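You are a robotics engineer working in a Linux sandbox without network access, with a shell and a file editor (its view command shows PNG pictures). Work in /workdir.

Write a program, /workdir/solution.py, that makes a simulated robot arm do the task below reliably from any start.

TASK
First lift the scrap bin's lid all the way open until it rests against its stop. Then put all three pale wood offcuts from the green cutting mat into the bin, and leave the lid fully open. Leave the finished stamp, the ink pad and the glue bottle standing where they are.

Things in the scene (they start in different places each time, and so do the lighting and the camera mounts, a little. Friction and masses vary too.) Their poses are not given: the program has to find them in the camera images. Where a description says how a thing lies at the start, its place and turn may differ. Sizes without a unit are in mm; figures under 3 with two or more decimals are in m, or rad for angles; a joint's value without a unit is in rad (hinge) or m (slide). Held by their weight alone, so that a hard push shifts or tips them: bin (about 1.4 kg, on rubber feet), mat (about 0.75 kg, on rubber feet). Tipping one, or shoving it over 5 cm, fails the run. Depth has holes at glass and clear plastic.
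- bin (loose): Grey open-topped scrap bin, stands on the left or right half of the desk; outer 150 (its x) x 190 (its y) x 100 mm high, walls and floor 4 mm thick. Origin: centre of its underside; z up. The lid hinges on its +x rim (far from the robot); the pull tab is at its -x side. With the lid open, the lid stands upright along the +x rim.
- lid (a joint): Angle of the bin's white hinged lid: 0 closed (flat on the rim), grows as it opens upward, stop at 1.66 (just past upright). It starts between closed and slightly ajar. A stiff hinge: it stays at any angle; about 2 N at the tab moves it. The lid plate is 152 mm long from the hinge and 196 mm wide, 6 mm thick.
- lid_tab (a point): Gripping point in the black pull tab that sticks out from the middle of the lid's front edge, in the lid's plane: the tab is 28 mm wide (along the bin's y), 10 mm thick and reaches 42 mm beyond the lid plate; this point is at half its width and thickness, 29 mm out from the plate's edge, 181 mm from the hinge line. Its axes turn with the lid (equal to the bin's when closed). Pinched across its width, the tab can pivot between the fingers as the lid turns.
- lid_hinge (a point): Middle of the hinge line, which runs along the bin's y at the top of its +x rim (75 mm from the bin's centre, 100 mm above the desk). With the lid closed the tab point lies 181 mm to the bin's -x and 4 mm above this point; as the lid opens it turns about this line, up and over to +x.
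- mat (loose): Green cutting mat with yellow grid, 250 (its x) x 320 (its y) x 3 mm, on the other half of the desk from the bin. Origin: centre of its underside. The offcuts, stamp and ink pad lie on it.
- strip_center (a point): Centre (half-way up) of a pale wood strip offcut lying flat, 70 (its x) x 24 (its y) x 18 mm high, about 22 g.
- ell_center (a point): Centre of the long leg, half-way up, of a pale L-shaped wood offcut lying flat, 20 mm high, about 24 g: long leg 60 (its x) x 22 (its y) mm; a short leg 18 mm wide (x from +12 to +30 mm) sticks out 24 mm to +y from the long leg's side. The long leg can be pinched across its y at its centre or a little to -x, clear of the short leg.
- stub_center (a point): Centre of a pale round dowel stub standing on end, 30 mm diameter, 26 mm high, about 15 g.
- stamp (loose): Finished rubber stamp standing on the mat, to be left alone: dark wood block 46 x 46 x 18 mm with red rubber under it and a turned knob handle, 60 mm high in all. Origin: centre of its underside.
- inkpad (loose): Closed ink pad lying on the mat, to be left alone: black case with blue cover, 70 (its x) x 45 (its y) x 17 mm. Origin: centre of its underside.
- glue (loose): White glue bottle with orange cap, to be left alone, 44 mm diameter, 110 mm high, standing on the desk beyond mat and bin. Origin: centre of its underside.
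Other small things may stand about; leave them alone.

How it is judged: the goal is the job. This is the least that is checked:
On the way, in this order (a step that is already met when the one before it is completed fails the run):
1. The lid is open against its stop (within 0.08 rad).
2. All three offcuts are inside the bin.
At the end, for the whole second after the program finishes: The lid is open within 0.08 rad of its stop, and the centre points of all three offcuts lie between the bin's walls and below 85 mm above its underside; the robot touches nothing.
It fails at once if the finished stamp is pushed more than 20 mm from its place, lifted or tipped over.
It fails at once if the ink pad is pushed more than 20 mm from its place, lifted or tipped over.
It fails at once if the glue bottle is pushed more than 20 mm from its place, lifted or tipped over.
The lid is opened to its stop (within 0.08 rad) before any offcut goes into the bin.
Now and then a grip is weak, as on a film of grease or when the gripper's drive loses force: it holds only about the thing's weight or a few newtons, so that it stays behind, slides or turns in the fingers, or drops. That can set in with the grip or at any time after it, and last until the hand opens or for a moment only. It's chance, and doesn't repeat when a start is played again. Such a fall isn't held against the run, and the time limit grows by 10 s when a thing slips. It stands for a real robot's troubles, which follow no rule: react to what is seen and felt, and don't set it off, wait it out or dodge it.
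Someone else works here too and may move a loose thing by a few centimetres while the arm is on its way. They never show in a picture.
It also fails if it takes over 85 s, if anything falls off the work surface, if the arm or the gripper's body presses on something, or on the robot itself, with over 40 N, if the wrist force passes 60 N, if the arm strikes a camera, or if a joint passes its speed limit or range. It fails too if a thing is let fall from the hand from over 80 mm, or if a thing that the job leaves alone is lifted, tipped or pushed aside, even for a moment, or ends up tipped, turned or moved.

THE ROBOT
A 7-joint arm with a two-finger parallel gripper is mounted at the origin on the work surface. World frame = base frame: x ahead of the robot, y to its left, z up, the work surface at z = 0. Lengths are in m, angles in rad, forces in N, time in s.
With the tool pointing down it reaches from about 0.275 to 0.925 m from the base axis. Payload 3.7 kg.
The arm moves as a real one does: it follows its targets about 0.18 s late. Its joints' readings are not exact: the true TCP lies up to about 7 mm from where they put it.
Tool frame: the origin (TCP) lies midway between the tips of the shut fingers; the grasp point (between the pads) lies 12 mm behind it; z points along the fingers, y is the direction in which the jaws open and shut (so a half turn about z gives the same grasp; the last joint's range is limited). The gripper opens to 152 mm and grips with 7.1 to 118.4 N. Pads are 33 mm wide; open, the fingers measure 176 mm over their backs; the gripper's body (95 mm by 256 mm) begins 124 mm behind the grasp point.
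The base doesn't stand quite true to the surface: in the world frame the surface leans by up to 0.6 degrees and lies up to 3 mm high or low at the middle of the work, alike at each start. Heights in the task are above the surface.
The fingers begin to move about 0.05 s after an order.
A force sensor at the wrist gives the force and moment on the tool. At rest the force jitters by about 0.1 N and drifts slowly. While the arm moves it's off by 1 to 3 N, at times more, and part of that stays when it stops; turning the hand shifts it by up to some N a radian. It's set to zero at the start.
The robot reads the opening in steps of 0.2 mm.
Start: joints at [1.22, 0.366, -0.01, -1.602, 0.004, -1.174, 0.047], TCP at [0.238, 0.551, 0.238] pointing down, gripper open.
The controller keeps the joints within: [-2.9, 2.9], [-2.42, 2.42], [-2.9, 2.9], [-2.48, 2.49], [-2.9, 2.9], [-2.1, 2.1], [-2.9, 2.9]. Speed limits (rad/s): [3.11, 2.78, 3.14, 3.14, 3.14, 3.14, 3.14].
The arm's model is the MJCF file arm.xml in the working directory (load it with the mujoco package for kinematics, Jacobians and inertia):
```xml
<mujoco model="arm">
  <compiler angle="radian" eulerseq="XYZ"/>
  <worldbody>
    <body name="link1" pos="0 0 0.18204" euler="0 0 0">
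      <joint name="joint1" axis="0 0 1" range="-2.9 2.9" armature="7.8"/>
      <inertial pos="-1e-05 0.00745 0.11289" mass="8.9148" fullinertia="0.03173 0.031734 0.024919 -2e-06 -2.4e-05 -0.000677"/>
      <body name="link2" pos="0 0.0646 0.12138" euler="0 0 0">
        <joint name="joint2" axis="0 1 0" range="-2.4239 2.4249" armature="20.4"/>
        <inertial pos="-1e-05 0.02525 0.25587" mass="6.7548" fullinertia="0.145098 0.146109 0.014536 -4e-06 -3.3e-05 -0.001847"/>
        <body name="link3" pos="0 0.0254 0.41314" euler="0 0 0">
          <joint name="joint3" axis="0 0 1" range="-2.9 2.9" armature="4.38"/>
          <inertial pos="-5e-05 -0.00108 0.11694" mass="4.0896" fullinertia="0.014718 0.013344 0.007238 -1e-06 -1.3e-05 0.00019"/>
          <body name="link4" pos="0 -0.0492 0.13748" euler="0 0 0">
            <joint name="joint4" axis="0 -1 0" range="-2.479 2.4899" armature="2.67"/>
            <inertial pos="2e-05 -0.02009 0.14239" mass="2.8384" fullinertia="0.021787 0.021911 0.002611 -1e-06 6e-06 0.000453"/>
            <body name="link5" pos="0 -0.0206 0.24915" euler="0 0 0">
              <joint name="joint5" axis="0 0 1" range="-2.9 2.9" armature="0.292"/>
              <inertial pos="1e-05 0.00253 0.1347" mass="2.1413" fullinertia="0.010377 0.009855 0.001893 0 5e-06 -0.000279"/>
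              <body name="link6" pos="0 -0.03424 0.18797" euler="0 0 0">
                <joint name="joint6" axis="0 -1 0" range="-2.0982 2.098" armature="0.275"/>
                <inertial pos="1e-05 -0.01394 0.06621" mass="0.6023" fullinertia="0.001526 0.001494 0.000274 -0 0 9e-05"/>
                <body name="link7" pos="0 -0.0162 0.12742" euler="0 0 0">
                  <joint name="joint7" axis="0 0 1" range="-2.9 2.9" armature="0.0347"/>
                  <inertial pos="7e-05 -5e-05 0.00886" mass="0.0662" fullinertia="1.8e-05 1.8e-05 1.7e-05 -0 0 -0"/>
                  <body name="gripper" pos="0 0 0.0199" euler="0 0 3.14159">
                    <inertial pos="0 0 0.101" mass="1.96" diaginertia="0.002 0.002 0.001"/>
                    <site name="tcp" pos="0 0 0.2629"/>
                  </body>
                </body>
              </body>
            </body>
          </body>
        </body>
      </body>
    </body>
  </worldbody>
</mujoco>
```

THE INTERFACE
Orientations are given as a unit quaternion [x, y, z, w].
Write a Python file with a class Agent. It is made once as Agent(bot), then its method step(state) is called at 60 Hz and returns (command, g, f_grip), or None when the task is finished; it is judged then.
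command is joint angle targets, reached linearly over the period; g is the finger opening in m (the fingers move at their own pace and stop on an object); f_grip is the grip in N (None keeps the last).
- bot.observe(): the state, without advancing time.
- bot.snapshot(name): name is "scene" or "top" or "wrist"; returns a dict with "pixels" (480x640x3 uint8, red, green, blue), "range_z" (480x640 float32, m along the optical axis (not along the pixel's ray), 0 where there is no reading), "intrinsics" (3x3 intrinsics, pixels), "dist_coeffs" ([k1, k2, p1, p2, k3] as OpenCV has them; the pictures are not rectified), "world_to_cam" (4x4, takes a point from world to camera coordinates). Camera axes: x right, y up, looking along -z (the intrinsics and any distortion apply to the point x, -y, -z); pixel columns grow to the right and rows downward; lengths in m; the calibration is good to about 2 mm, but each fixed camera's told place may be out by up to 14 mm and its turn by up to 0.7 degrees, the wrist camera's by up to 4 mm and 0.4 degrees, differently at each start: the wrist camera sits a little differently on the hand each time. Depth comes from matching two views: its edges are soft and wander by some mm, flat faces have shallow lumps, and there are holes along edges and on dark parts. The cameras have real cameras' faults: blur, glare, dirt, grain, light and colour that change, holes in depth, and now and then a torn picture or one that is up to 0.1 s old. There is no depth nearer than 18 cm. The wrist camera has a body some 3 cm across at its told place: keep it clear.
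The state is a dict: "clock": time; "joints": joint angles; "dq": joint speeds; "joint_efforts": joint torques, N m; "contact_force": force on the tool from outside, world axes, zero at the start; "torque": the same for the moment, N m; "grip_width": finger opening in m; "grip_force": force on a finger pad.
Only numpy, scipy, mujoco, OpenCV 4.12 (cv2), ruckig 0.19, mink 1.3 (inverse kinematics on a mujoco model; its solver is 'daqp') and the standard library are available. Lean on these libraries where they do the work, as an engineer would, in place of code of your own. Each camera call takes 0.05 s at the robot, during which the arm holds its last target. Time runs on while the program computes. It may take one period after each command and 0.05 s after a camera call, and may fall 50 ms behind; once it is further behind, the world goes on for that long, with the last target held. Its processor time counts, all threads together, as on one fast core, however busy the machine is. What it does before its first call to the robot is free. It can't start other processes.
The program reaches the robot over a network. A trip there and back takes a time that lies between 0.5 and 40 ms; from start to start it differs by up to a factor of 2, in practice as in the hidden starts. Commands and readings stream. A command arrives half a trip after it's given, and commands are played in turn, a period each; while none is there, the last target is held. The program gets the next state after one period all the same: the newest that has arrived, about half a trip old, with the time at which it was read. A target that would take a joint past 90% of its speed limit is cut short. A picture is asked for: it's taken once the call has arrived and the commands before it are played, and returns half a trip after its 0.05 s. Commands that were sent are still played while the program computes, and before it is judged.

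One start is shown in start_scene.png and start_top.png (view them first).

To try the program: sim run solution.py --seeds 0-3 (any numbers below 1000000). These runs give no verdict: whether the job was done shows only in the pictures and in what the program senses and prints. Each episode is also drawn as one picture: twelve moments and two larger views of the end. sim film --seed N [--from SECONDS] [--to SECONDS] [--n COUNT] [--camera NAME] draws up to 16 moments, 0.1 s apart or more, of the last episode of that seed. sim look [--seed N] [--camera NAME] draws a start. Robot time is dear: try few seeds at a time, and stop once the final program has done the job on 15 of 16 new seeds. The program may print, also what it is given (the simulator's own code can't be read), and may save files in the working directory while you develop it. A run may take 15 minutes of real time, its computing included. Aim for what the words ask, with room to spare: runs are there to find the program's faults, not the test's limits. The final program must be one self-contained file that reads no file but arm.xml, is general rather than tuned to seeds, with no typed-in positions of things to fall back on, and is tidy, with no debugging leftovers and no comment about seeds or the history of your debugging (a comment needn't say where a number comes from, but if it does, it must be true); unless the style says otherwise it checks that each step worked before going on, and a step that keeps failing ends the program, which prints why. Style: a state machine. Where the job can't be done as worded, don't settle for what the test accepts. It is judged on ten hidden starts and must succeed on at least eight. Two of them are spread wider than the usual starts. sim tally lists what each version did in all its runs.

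View /workdir/start_scene.png

View /workdir/start_top.png

```bash
cd /workdir; ls -la; cat arm.xml | head -5; sim --help; sim run --help; sim film --help; sim look --help; nproc; python -V
```

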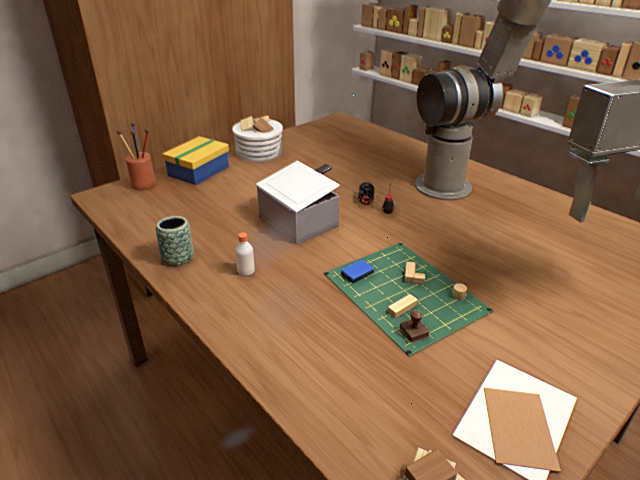

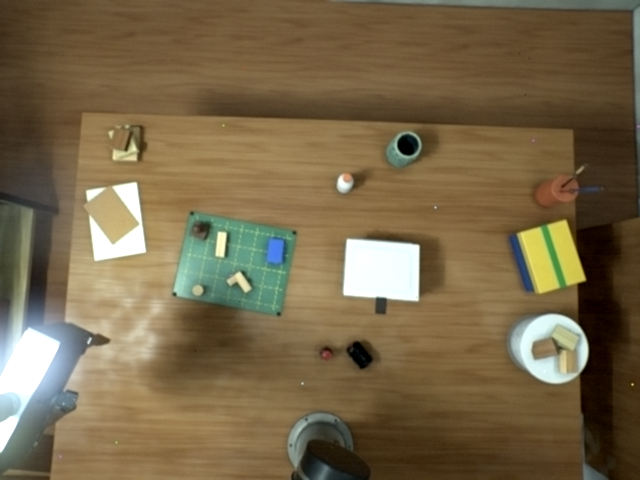

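```text
total 844
drwxr-xr-x  3 agent agent   4096 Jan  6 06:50 .
drwxr-xr-x 23 root  root    4096 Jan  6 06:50 ..
-rw-r--r--  1 agent agent   2421 Jan  1  1970 arm.xml
drwxr-xr-x  2 agent agent   4096 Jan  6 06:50 pics
-rw-r--r--  1 agent agent 491391 Jan  1  1970 start_scene.png
-rw-r--r--  1 agent agent 352751 Jan  1  1970 start_top.png
<mujoco model="arm">
  <compiler angle="radian" eulerseq="XYZ"/>
  <worldbody>
    <body name="link1" pos="0 0 0.18204" euler="0 0 0">
      <joint name="joint1" axis="0 0 1" range="-2.9 2.9" armature="7.8"/>
usage: sim [-h] {run,look,film,tally} ...

positional arguments:
  {run,look,film,tally}

options:
  -h, --help            show this help message and exit
usage: sim run [-h] [--seeds SEEDS] [--film] program

positional arguments:
  program

options:
  -h, --help     show this help message and exit
  --seeds SEEDS
  --film
usage: sim film [-h] [--seed SEED] [--from START] [--to STOP] [--n N]
                [--camera CAMERA]

options:
  -h, --help       show this help message and exit
  --seed SEED
  --from START
  --to STOP
  --n N
  --camera CAMERA
usage: sim look [-h] [--seed SEED] [--camera CAMERA]

options:
  -h, --help       show this help message and exit
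  --seed SEED
  --camera CAMERA
4
Python 3.13.15
```

```bash
cd /workdir; for s in 1 2 3 4 5 6 7 8; do sim look --seed $s --camera top; done; sim look --seed 1 --camera wrist; sim look --seed 1; ls pics; sim tally
```

```text
picture: /workdir/pics/look_1.png
picture: /workdir/pics/look_2.png
picture: /workdir/pics/look_3.png
picture: /workdir/pics/look_4.png
picture: /workdir/pics/look_5.png
picture: /workdir/pics/look_6.png
picture: /workdir/pics/look_7.png
picture: /workdir/pics/look_8.png
picture: /workdir/pics/look_9.png
picture: /workdir/pics/look_10.png
look_1.png
look_10.png
look_2.png
look_3.png
look_4.png
look_5.png
look_6.png
look_7.png
look_8.png
look_9.png
no runs yet
```

```bash
cd /workdir; python -c "
import cv2,numpy as np
I=[cv2.imread(f'pics/look_{i}.png') for i in range(1,11)]
print([i.shape for i in I])
I=[cv2.resize(i,(640,480)) for i in I]
cv2.imwrite('m.png',np.vstack([np.hstack(I[0:3]),np.hstack(I[3:6]),np.hstack(I[6:9])]))"
```

View /workdir/m.png

```text
[(480, 640, 3), (480, 640, 3), (480, 640, 3), (480, 640, 3), (480, 640, 3), (480, 640, 3), (480, 640, 3), (480, 640, 3), (480, 640, 3), (480, 640, 3)]
```

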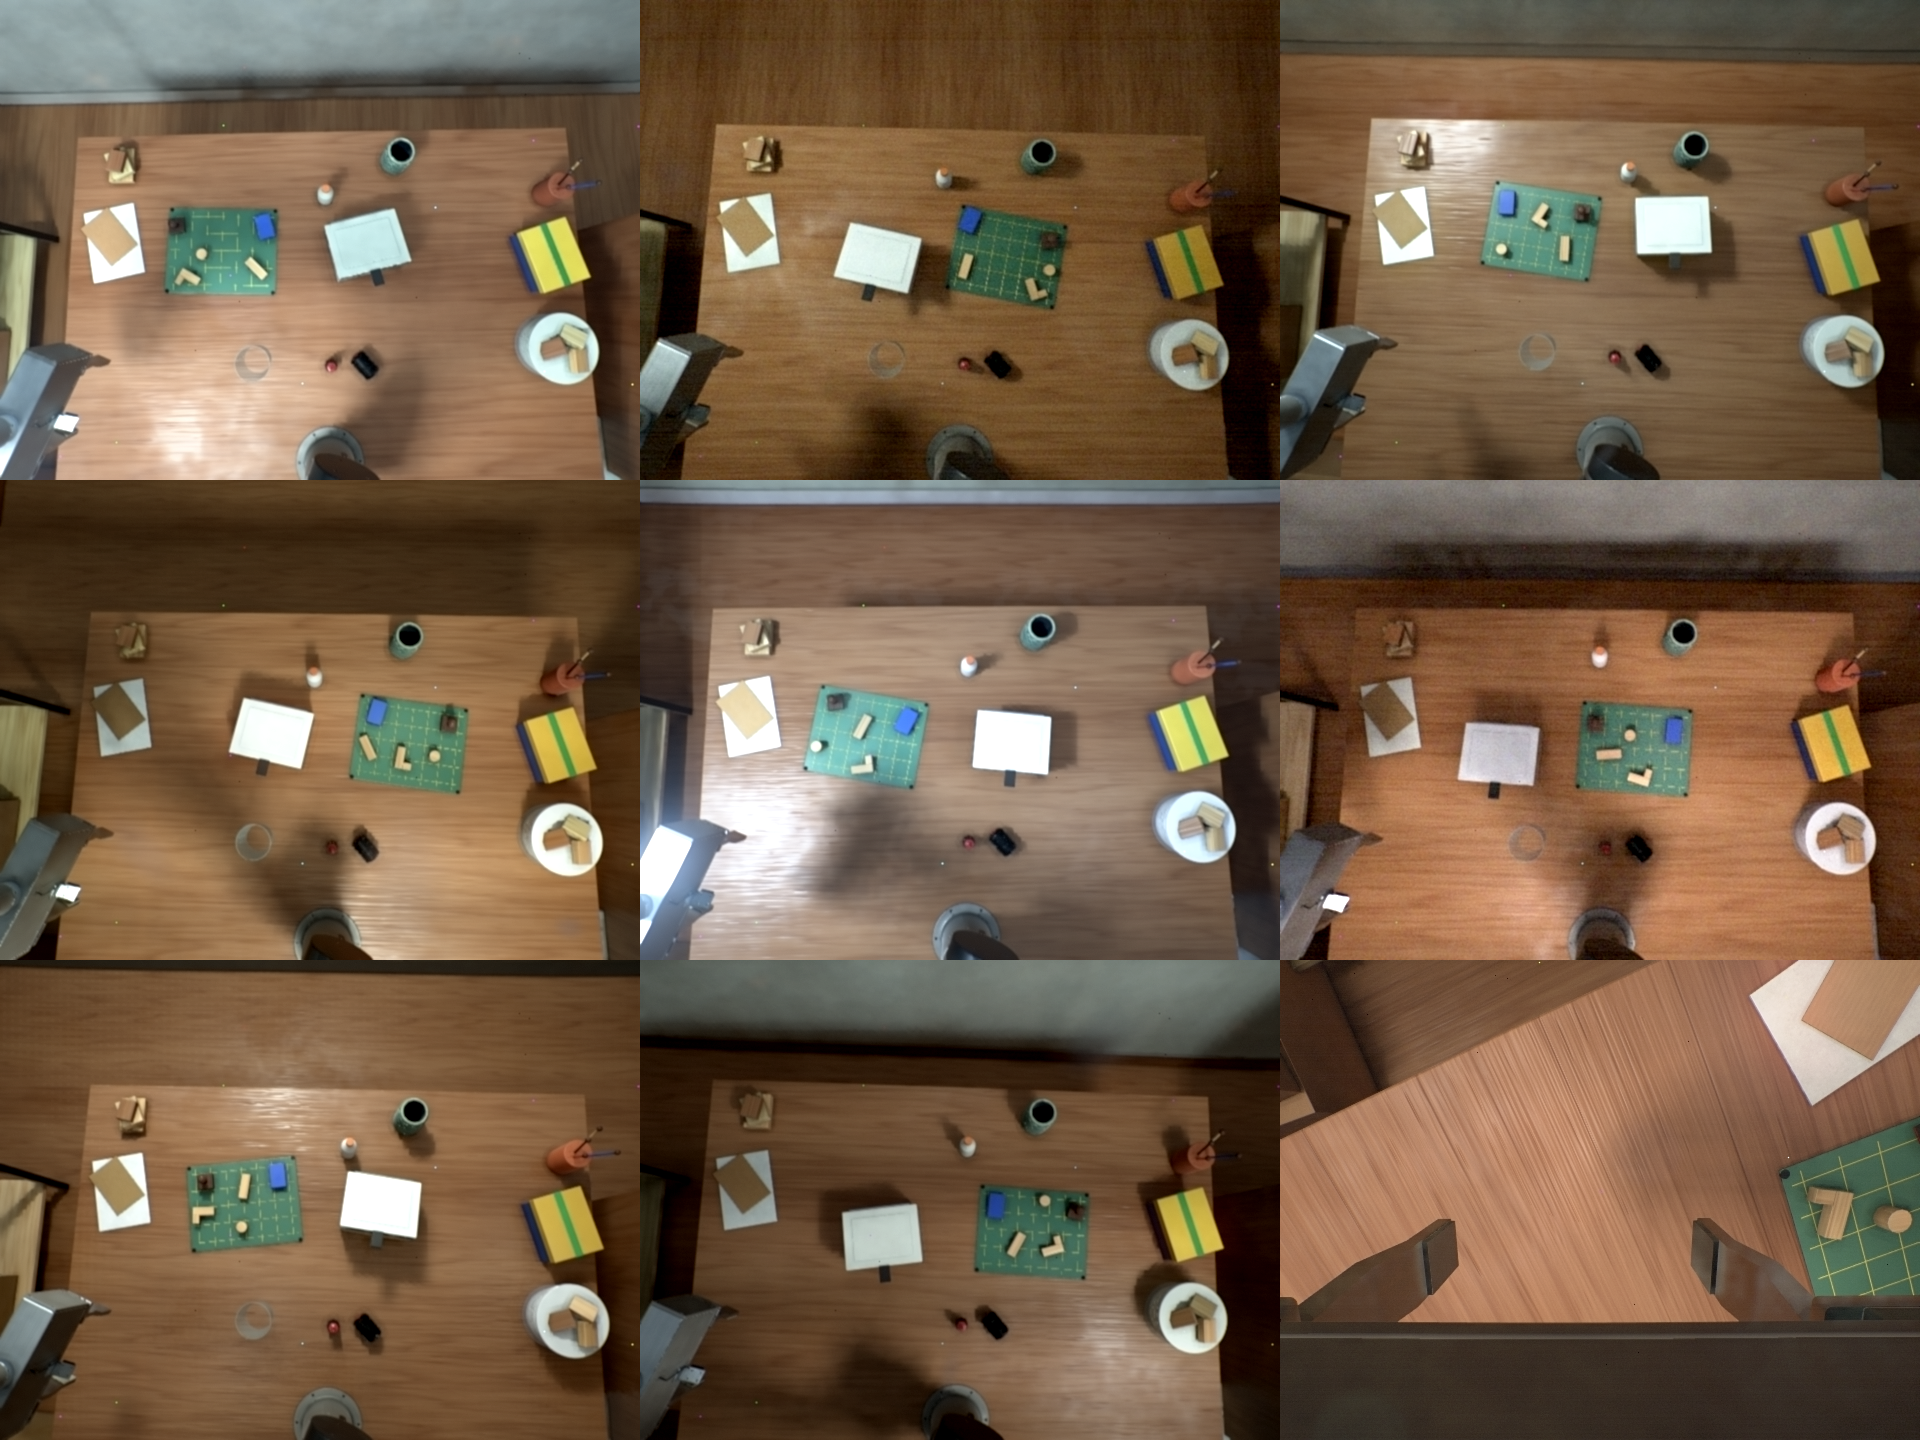

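```bash
cd /workdir; mkdir -p data; cat > probe.py <<'E'
import pickle,time,os
class Agent:
    def __init__(s,bot): s.bot=bot
    def step(s,st):
        d={'state':st}
        for n in ('top','scene','wrist'):
            d[n]=s.bot.snapshot(n); d[n+'2']=s.bot.snapshot(n)
        k=0
        while os.path.exists(f'data/start_{k}.pkl'): k+=1
        f=f'data/start_{time.time_ns()}.pkl'
        pickle.dump(d,open(f,'wb')); print(f,st, s.bot.observe()['clock'])
        return None
E
time sim run probe.py --seeds 1-4; ls data
python -c "
import pickle,glob,numpy as np,mujoco
np.set_printoptions(precision=4,suppress=True)
m=mujoco.MjModel.from_xml_path('arm.xml');D=mujoco.MjData(m)
for f in sorted(glob.glob('data/start*')):
  d=pickle.load(open(f,'rb'))
  D.qpos[:]=d['state']['joints'];mujoco.mj_kinematics(m,D)
  T=np.eye(4);T[:3,:3]=D.site_xmat[0].reshape(3,3);T[:3,3]=D.site_xpos[0]
  for n in ('top','scene','wrist'):
    s=d[n];print(n,s.keys(),s['intrinsics'].ravel(),s['dist_coeffs']);print(np.linalg.inv(s['world_to_cam']))
  print(T);print(np.linalg.inv(T)@np.linalg.inv(s['world_to_cam']))
"
```

```text
seed 1: ran (1.72 s)
  peaks (forces smoothed over 0.04 s; joint_speed as a share of its limit): {'wrist_N': 0.03, 'joint_speed': 0.0}
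  printed:
    data/start_1799218396852851448.pkl {'clock': 0.0, 'joints': array([ 1.2198137 ,  0.36685484, -0.00999942, -1.60258622,  0.00403779,
           -1.17370368,  0.04679724]), 'dq': array([-0.00107989, -0.0001346 ,  0.00145389,  0.00149591,  0.0009152 ,
            0.00026906,  0.00080024]), 'joint_efforts': array([-4.41131491e-01, -6.58794350e+01, -2.53314893e+00,  2.14876555e+01,
           -1.18941102e+00,  3.68519973e-02,  3.60304874e-03]), 'contact_force': array([0., 0., 0.]), 'torque': array([ 0.00202768, -0.00463924,  0.00137257]), 'grip_force': 0.0, 'grip_width': 0.15249000000000001} 0.4083
seed 2: ran (1.75 s)
  peaks (forces smoothed over 0.04 s; joint_speed as a share of its limit): {'wrist_N': 0.03, 'joint_speed': 0.0}
  printed:
    data/start_1799218396690027880.pkl {'clock': 0.0, 'joints': array([ 1.21982238,  0.36685506, -0.00999527, -1.6025804 ,  0.00403078,
           -1.17369851,  0.04680154]), 'dq': array([ 0.00089034,  0.00039757,  0.00081311, -0.00063035,  0.00075054,
           -0.00041151,  0.00038794]), 'joint_efforts': array([-4.41738524e-01, -6.58830903e+01, -2.53910083e+00,  2.14828716e+01,
           -1.19186743e+00,  3.55927797e-02, -6.42114519e-04]), 'contact_force': array([0., 0., 0.]), 'torque': array([ 0.00051066,  0.00266417, -0.00145101]), 'grip_force': 0.0, 'grip_width': 0.15249000000000001} 0.4417
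seed 3: ran (1.72 s)
  peaks (forces smoothed over 0.04 s; joint_speed as a share of its limit): {'wrist_N': 0.03, 'joint_speed': 0.0}
  printed:
    data/start_1799218396831063859.pkl {'clock': 0.0, 'joints': array([ 1.21981613,  0.3668539 , -0.01000171, -1.60258114,  0.00404647,
           -1.17370707,  0.04680357]), 'dq': array([ 0.00019411,  0.00066081, -0.00024943, -0.0003198 ,  0.00010434,
           -0.00155494,  0.000214  ]), 'joint_efforts': array([-4.37695425e-01, -6.58813897e+01, -2.53702170e+00,  2.14792347e+01,
           -1.19197096e+00,  3.79042220e-02,  4.43417732e-03]), 'contact_force': array([0., 0., 0.]), 'torque': array([-0.00134951, -0.00187606, -0.00286883]), 'grip_force': 0.0, 'grip_width': 0.15249000000000001} 0.4167
seed 4: ran (1.74 s, 0.05 s of it while the program computed)
  peaks (forces smoothed over 0.04 s; joint_speed as a share of its limit): {'wrist_N': 0.03, 'joint_speed': 0.0}
  printed:
    data/start_1799218395827514869.pkl {'clock': 0.0, 'joints': array([ 1.21981522,  0.36685511, -0.00999709, -1.60257597,  0.00403914,
           -1.17370751,  0.04678958]), 'dq': array([-0.00032676, -0.00066985, -0.00059855,  0.00065661,  0.00061589,
           -0.00101056,  0.00021055]), 'joint_efforts': array([-4.40309397e-01, -6.58863132e+01, -2.53847697e+00,  2.14836019e+01,
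           -1.19378257e+00,  4.08354316e-02, -1.60683262e-03]), 'contact_force': array([0., 0., 0.]), 'torque': array([ 0.00532861, -0.00382723,  0.00572232]), 'grip_force': 0.0, 'grip_width': 0.15249000000000001} 0.4333
4 run
start_1799218395827514869.pkl
start_1799218396690027880.pkl
start_1799218396831063859.pkl
start_1799218396852851448.pkl
top dict_keys(['pixels', 'range_z', 'intrinsics', 'dist_coeffs', 'world_to_cam']) [438.3467   0.     319.5      0.     438.3467 239.5      0.       0.
   1.    ] [-0.05  0.06  0.    0.    0.  ]
[[ 0.0065  0.991  -0.1338  0.4386]
 [-0.9999  0.0047 -0.0138  0.0154]
 [-0.013   0.1339  0.9909  1.2651]
 [ 0.      0.      0.      1.    ]]
scene dict_keys(['pixels', 'range_z', 'intrinsics', 'dist_coeffs', 'world_to_cam']) [489.59   0.   316.41   0.   489.59 217.19   0.     0.     1.  ] [0. 0. 0. 0. 0.]
[[-0.7462 -0.3388  0.5731  1.2776]
 [ 0.6657 -0.3807  0.6418  0.8272]
 [ 0.0008  0.8604  0.5096  0.7474]
 [ 0.      0.      0.      1.    ]]
wrist dict_keys(['pixels', 'range_z', 'intrinsics', 'dist_coeffs', 'world_to_cam']) [392.96   0.   312.03   0.   391.87 242.01   0.     0.     1.  ] [-0.0515  0.0546 -0.0006  0.0004 -0.0178]
[[ 0.9181  0.3861  0.089   0.2779]
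 [-0.3962  0.8947  0.2061  0.6207]
 [-0.0001 -0.2245  0.9745  0.4814]
 [ 0.      0.      0.      1.    ]]
[[ 0.3974  0.9177 -0.0007  0.2382]
 [ 0.9177 -0.3974 -0.0014  0.5501]
 [-0.0015 -0.0001 -1.      0.2378]
 [ 0.      0.      0.      1.    ]]
[[ 0.0013  0.9748  0.223   0.0802]
 [ 1.     -0.0012 -0.0003  0.0084]
 [ 0.      0.223  -0.9748 -0.2437]
 [ 0.      0.      0.      1.    ]]
top dict_keys(['pixels', 'range_z', 'intrinsics', 'dist_coeffs', 'world_to_cam']) [438.3467   0.     319.5      0.     438.3467 239.5      0.       0.
   1.    ] [-0.05  0.06  0.    0.    0.  ]
[[ 0.0134  0.9913 -0.1307  0.4544]
 [-0.9995  0.0168  0.0251  0.0429]
 [ 0.027   0.1303  0.9911  1.2792]
 [ 0.      0.      0.      1.    ]]
scene dict_keys(['pixels', 'range_z', 'intrinsics', 'dist_coeffs', 'world_to_cam']) [489.59   0.   316.41   0.   489.59 217.19   0.     0.     1.  ] [0. 0. 0. 0. 0.]
[[-0.7559 -0.352   0.552   1.279 ]
 [ 0.6546 -0.3899  0.6477  0.8181]
 [-0.0127  0.8509  0.5252  0.7391]
 [ 0.      0.      0.      1.    ]]
wrist dict_keys(['pixels', 'range_z', 'intrinsics', 'dist_coeffs', 'world_to_cam']) [392.96   0.   312.03   0.   391.87 242.01   0.     0.     1.  ] [-0.0515  0.0546 -0.0006  0.0004 -0.0178]
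[[ 0.9181  0.3861  0.089   0.2779]
 [-0.3962  0.8947  0.2061  0.6207]
 [-0.0001 -0.2245  0.9745  0.4814]
 [ 0.      0.      0.      1.    ]]
[[ 0.3974  0.9177 -0.0007  0.2382]
 [ 0.9177 -0.3974 -0.0014  0.5501]
 [-0.0015 -0.0001 -1.      0.2378]
 [ 0.      0.      0.      1.    ]]
[[ 0.0013  0.9748  0.223   0.0802]
 [ 1.     -0.0012 -0.0003  0.0084]
 [ 0.      0.223  -0.9748 -0.2437]
 [ 0.      0.      0.      1.    ]]
top dict_keys(['pixels', 'range_z', 'intrinsics', 'dist_coeffs', 'world_to_cam']) [438.3467   0.     319.5      0.     438.3467 239.5      0.       0.
   1.    ] [-0.05  0.06  0.    0.    0.  ]
[[ 0.0236  0.995  -0.097   0.4665]
 [-0.9997  0.0234 -0.0033  0.0266]
 [-0.0011  0.0971  0.9953  1.2784]
 [ 0.      0.      0.      1.    ]]
scene dict_keys(['pixels', 'range_z', 'intrinsics', 'dist_coeffs', 'world_to_cam']) [489.59   0.   316.41   0.   489.59 217.19   0.     0.     1.  ] [0. 0. 0. 0. 0.]
[[-0.7574 -0.3454  0.5541  1.2809]
 [ 0.6529 -0.3949  0.6464  0.8045]
 [-0.0045  0.8513  0.5246  0.741 ]
 [ 0.      0.      0.      1.    ]]
wrist dict_keys(['pixels', 'range_z', 'intrinsics', 'dist_coeffs', 'world_to_cam']) [392.96   0.   312.03   0.   391.87 242.01   0.     0.     1.  ] [-0.0515  0.0546 -0.0006  0.0004 -0.0178]
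[[ 0.9181  0.3861  0.089   0.2779]
 [-0.3962  0.8947  0.2061  0.6207]
 [-0.0001 -0.2245  0.9745  0.4814]
 [ 0.      0.      0.      1.    ]]
[[ 0.3974  0.9176 -0.0007  0.2382]
 [ 0.9176 -0.3974 -0.0014  0.5501]
 [-0.0015 -0.0001 -1.      0.2378]
 [ 0.      0.      0.      1.    ]]
[[ 0.0013  0.9748  0.223   0.0802]
 [ 1.     -0.0012 -0.0003  0.0084]
 [ 0.      0.223  -0.9748 -0.2437]
 [ 0.      0.      0.      1.    ]]
top dict_keys(['pixels', 'range_z', 'intrinsics', 'dist_coeffs', 'world_to_cam']) [438.3467   0.     319.5      0.     438.3467 239.5      0.       0.
   1.    ] [-0.05  0.06  0.    0.    0.  ]
[[-0.0198  0.9911 -0.132   0.4359]
 [-0.9998 -0.0204 -0.0036  0.0297]
 [-0.0063  0.1319  0.9912  1.2652]
 [ 0.      0.      0.      1.    ]]
scene dict_keys(['pixels', 'range_z', 'intrinsics', 'dist_coeffs', 'world_to_cam']) [489.59   0.   316.41   0.   489.59 217.19   0.     0.     1.  ] [0. 0. 0. 0. 0.]
[[-0.7488 -0.3388  0.5697  1.2683]
 [ 0.6627 -0.3997  0.6333  0.7864]
 [ 0.0131  0.8517  0.5238  0.7154]
 [ 0.      0.      0.      1.    ]]
wrist dict_keys(['pixels', 'range_z', 'intrinsics', 'dist_coeffs', 'world_to_cam']) [392.96   0.   312.03   0.   391.87 242.01   0.     0.     1.  ] [-0.0515  0.0546 -0.0006  0.0004 -0.0178]
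[[ 0.9181  0.3861  0.089   0.2779]
 [-0.3962  0.8947  0.2061  0.6207]
 [-0.0001 -0.2245  0.9745  0.4814]
 [ 0.      0.      0.      1.    ]]
[[ 0.3974  0.9176 -0.0007  0.2382]
 [ 0.9176 -0.3974 -0.0014  0.5501]
 [-0.0015 -0.0001 -1.      0.2378]
 [ 0.      0.      0.      1.    ]]
[[ 0.0013  0.9748  0.223   0.0802]
 [ 1.     -0.0012 -0.0003  0.0084]
 [ 0.      0.223  -0.9748 -0.2437]
 [ 0.      0.      0.      1.    ]]

real	0m20.349s
user	0m0.037s
sys	0m0.028s
```

```bash
cd /workdir; cat > viz.py <<'E'
import pickle,glob,numpy as np,cv2
np.set_printoptions(precision=4,suppress=True,linewidth=160)
def cloud(s):
    u,v=np.meshgrid(np.arange(640.),np.arange(480.))
    n=cv2.undistortPoints(np.stack([u,v],-1).reshape(-1,1,2),np.array(s['intrinsics']),np.array(s['dist_coeffs'])).reshape(480,640,2)
    z=s['range_z'];P=np.stack([n[...,0]*z,-n[...,1]*z,-z],-1);T=np.linalg.inv(s['world_to_cam'])
    P=P@T[:3,:3].T+T[:3,3];P[z<=0]=np.nan;return P
def hm(s,lo=-.02,hi=.14):
    z=cloud(s)[...,2];c=cv2.applyColorMap(np.clip((np.nan_to_num(z)-lo)/(hi-lo)*255,0,255).astype('u1'),cv2.COLORMAP_TURBO);c[np.isnan(z)]=0;return c
def bgr(s): return s['pixels'][...,::-1].copy()
E
python -c "
from viz import *
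F=sorted(glob.glob('data/start*'));R=[]
for f in F[:2]:
  d=pickle.load(open(f,'rb'))
  R.append(np.hstack([bgr(d['top']),hm(d['top']),hm(d['scene'])]))
R.append(np.hstack([bgr(d['wrist']),hm(d['wrist']),hm(d['wrist'],.2,.35)]))
cv2.imwrite('m.png',np.vstack(R))"
```

View /workdir/m.png

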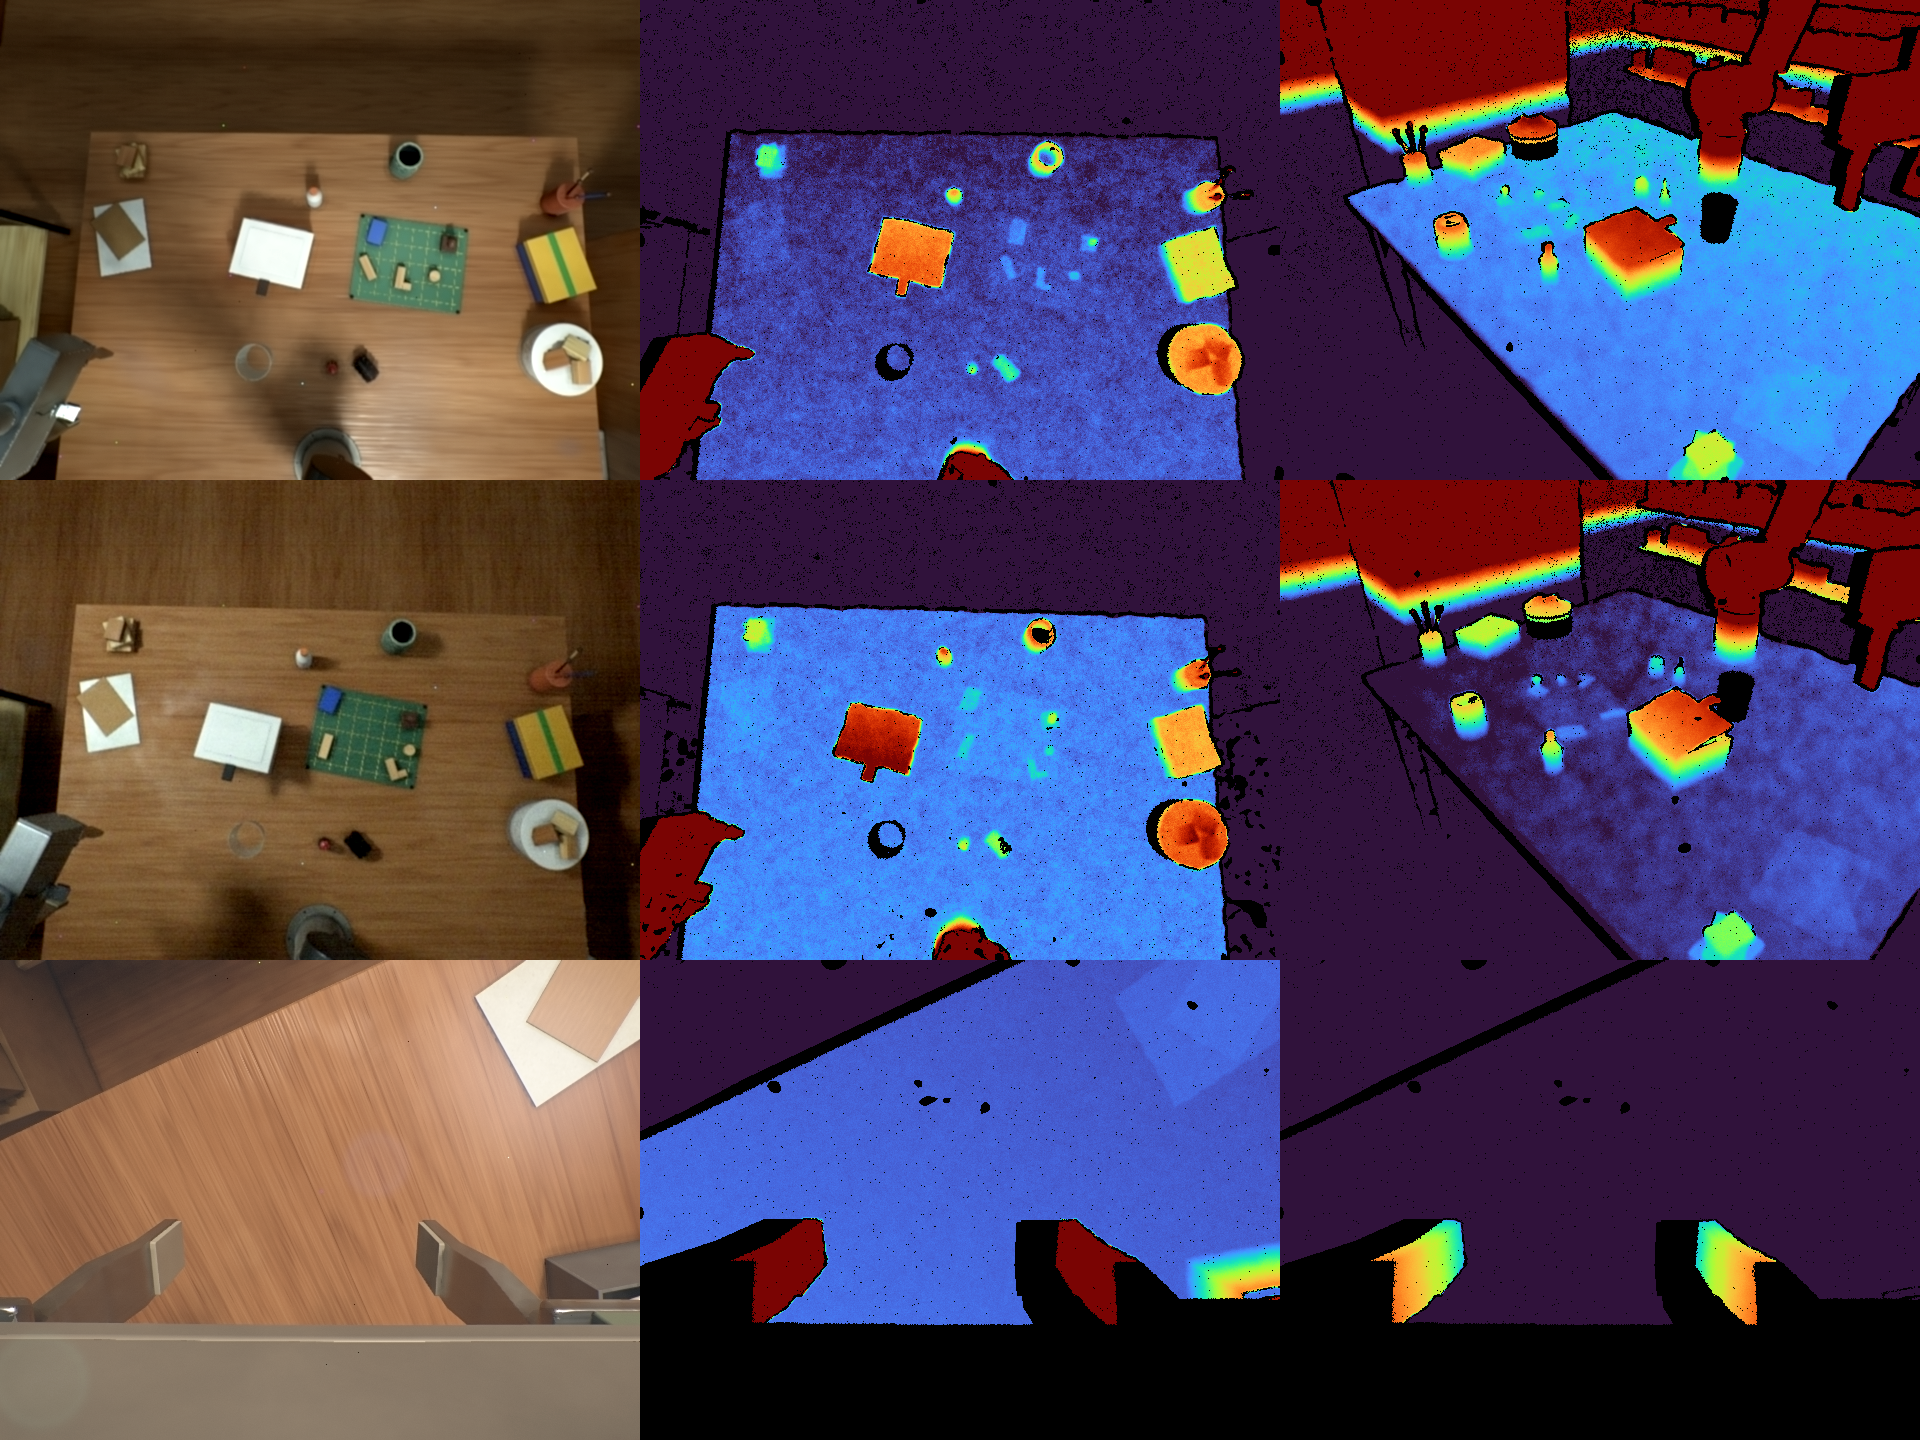

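```bash
cd /workdir; cat >> viz.py <<'E'
import mujoco
m=mujoco.MjModel.from_xml_path('arm.xml');D=mujoco.MjData(m)
def fk(q):
    D.qpos[:]=q;mujoco.mj_kinematics(m,D);T=np.eye(4);T[:3,:3]=D.site_xmat[0].reshape(3,3);T[:3,3]=D.site_xpos[0];return T
E
python -c "import matplotlib" ; python -c "
from viz import *
F=sorted(glob.glob('data/start*'));R=[]
im=np.full((800,1600,3),255,'u1')
for f,c in zip(F,[(255,0,0),(0,160,0),(0,0,255),(0,0,0)]):
  d=pickle.load(open(f,'rb'));T=fk(d['state']['joints'])
  for w in ('wrist','wrist2'):
    P=cloud(d[w]).reshape(-1,3);P=P[~np.isnan(P[:,0])];P=(P-T[:3,3])@T[:3,:3]
    P=P[(P[:,2]<.02)&(abs(P[:,1])<.12)&(abs(P[:,0])<.05)]*1000
    o=[]
    for sg in (1,-1):
      Q=P[P[:,1]*sg>0]; 
      I=Q[(Q[:,2]>-30)&(Q[:,2]<-5)&(abs(Q[:,0])<10)]
      J=Q[(Q[:,2]>-40)&(Q[:,2]<-10)]
      o+= [np.median(I[:,1]),np.percentile(J[:,0],[2,98]),np.percentile(Q[:,2],99.5)]
    print(o)
  for p in P:
    cv2.circle(im,(int(500+p[1]*5),int(400+p[2]*5)),0,c); cv2.circle(im,(int(1150+250*(p[1]>0)+p[0]*5),int(400+p[2]*5)),0,c);cv2.circle(im,(int(500+p[1]*5),int(650+p[0]*5)),0,c)
cv2.imwrite('m.png',im)"
```

View /workdir/m.png

```text
[np.float64(75.91451043759697), array([-12.9369,  18.0077]), np.float64(0.5715279903740802), np.float64(-76.98982978047599), array([-16.52,  16.96]), np.float64(9.01423521708086)]
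[np.float64(75.67957849205442), array([-13.3678,  17.984 ]), np.float64(-0.07813512577532633), np.float64(-76.77624459677907), array([-15.615,  16.972]), np.float64(4.702736936028943)]
[np.float64(75.89213917959633), array([-16.5417,  14.0292]), np.float64(-3.1092488827202494), np.float64(-75.26720890731153), array([-19.6881,  13.8488]), np.float64(4.666201208784315)]
[np.float64(75.87418739839264), array([-15.9293,  14.1398]), np.float64(-4.805359637054636), np.float64(-75.37316334613283), array([-18.3919,  14.0463]), np.float64(4.021301302518028)]
[np.float64(75.19642917958922), array([-13.9012,  16.7128]), np.float64(-6.225281005220896), np.float64(-76.43686274032537), array([-15.9376,  16.5122]), np.float64(0.831205007810557)]
[np.float64(75.41776848841104), array([-13.9726,  16.7687]), np.float64(-2.752179216472734), np.float64(-76.65317655630238), array([-16.4271,  16.4178]), np.float64(2.068426250741096)]
[np.float64(72.55755086064818), array([-15.668 ,  14.7669]), np.float64(-3.87138737369268), np.float64(-79.53454168022427), array([-19.4887,  14.3487]), np.float64(2.3895804086708186)]
[np.float64(72.59474013016515), array([-15.5117,  15.0507]), np.float64(-3.6212030131920767), np.float64(-79.39827282400213), array([-21.7199,  14.5043]), np.float64(3.169618198628377)]
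Traceback (most recent call last):
  File "<string>", line 1, in <module>
    import matplotlib
ModuleNotFoundError: No module named 'matplotlib'
```

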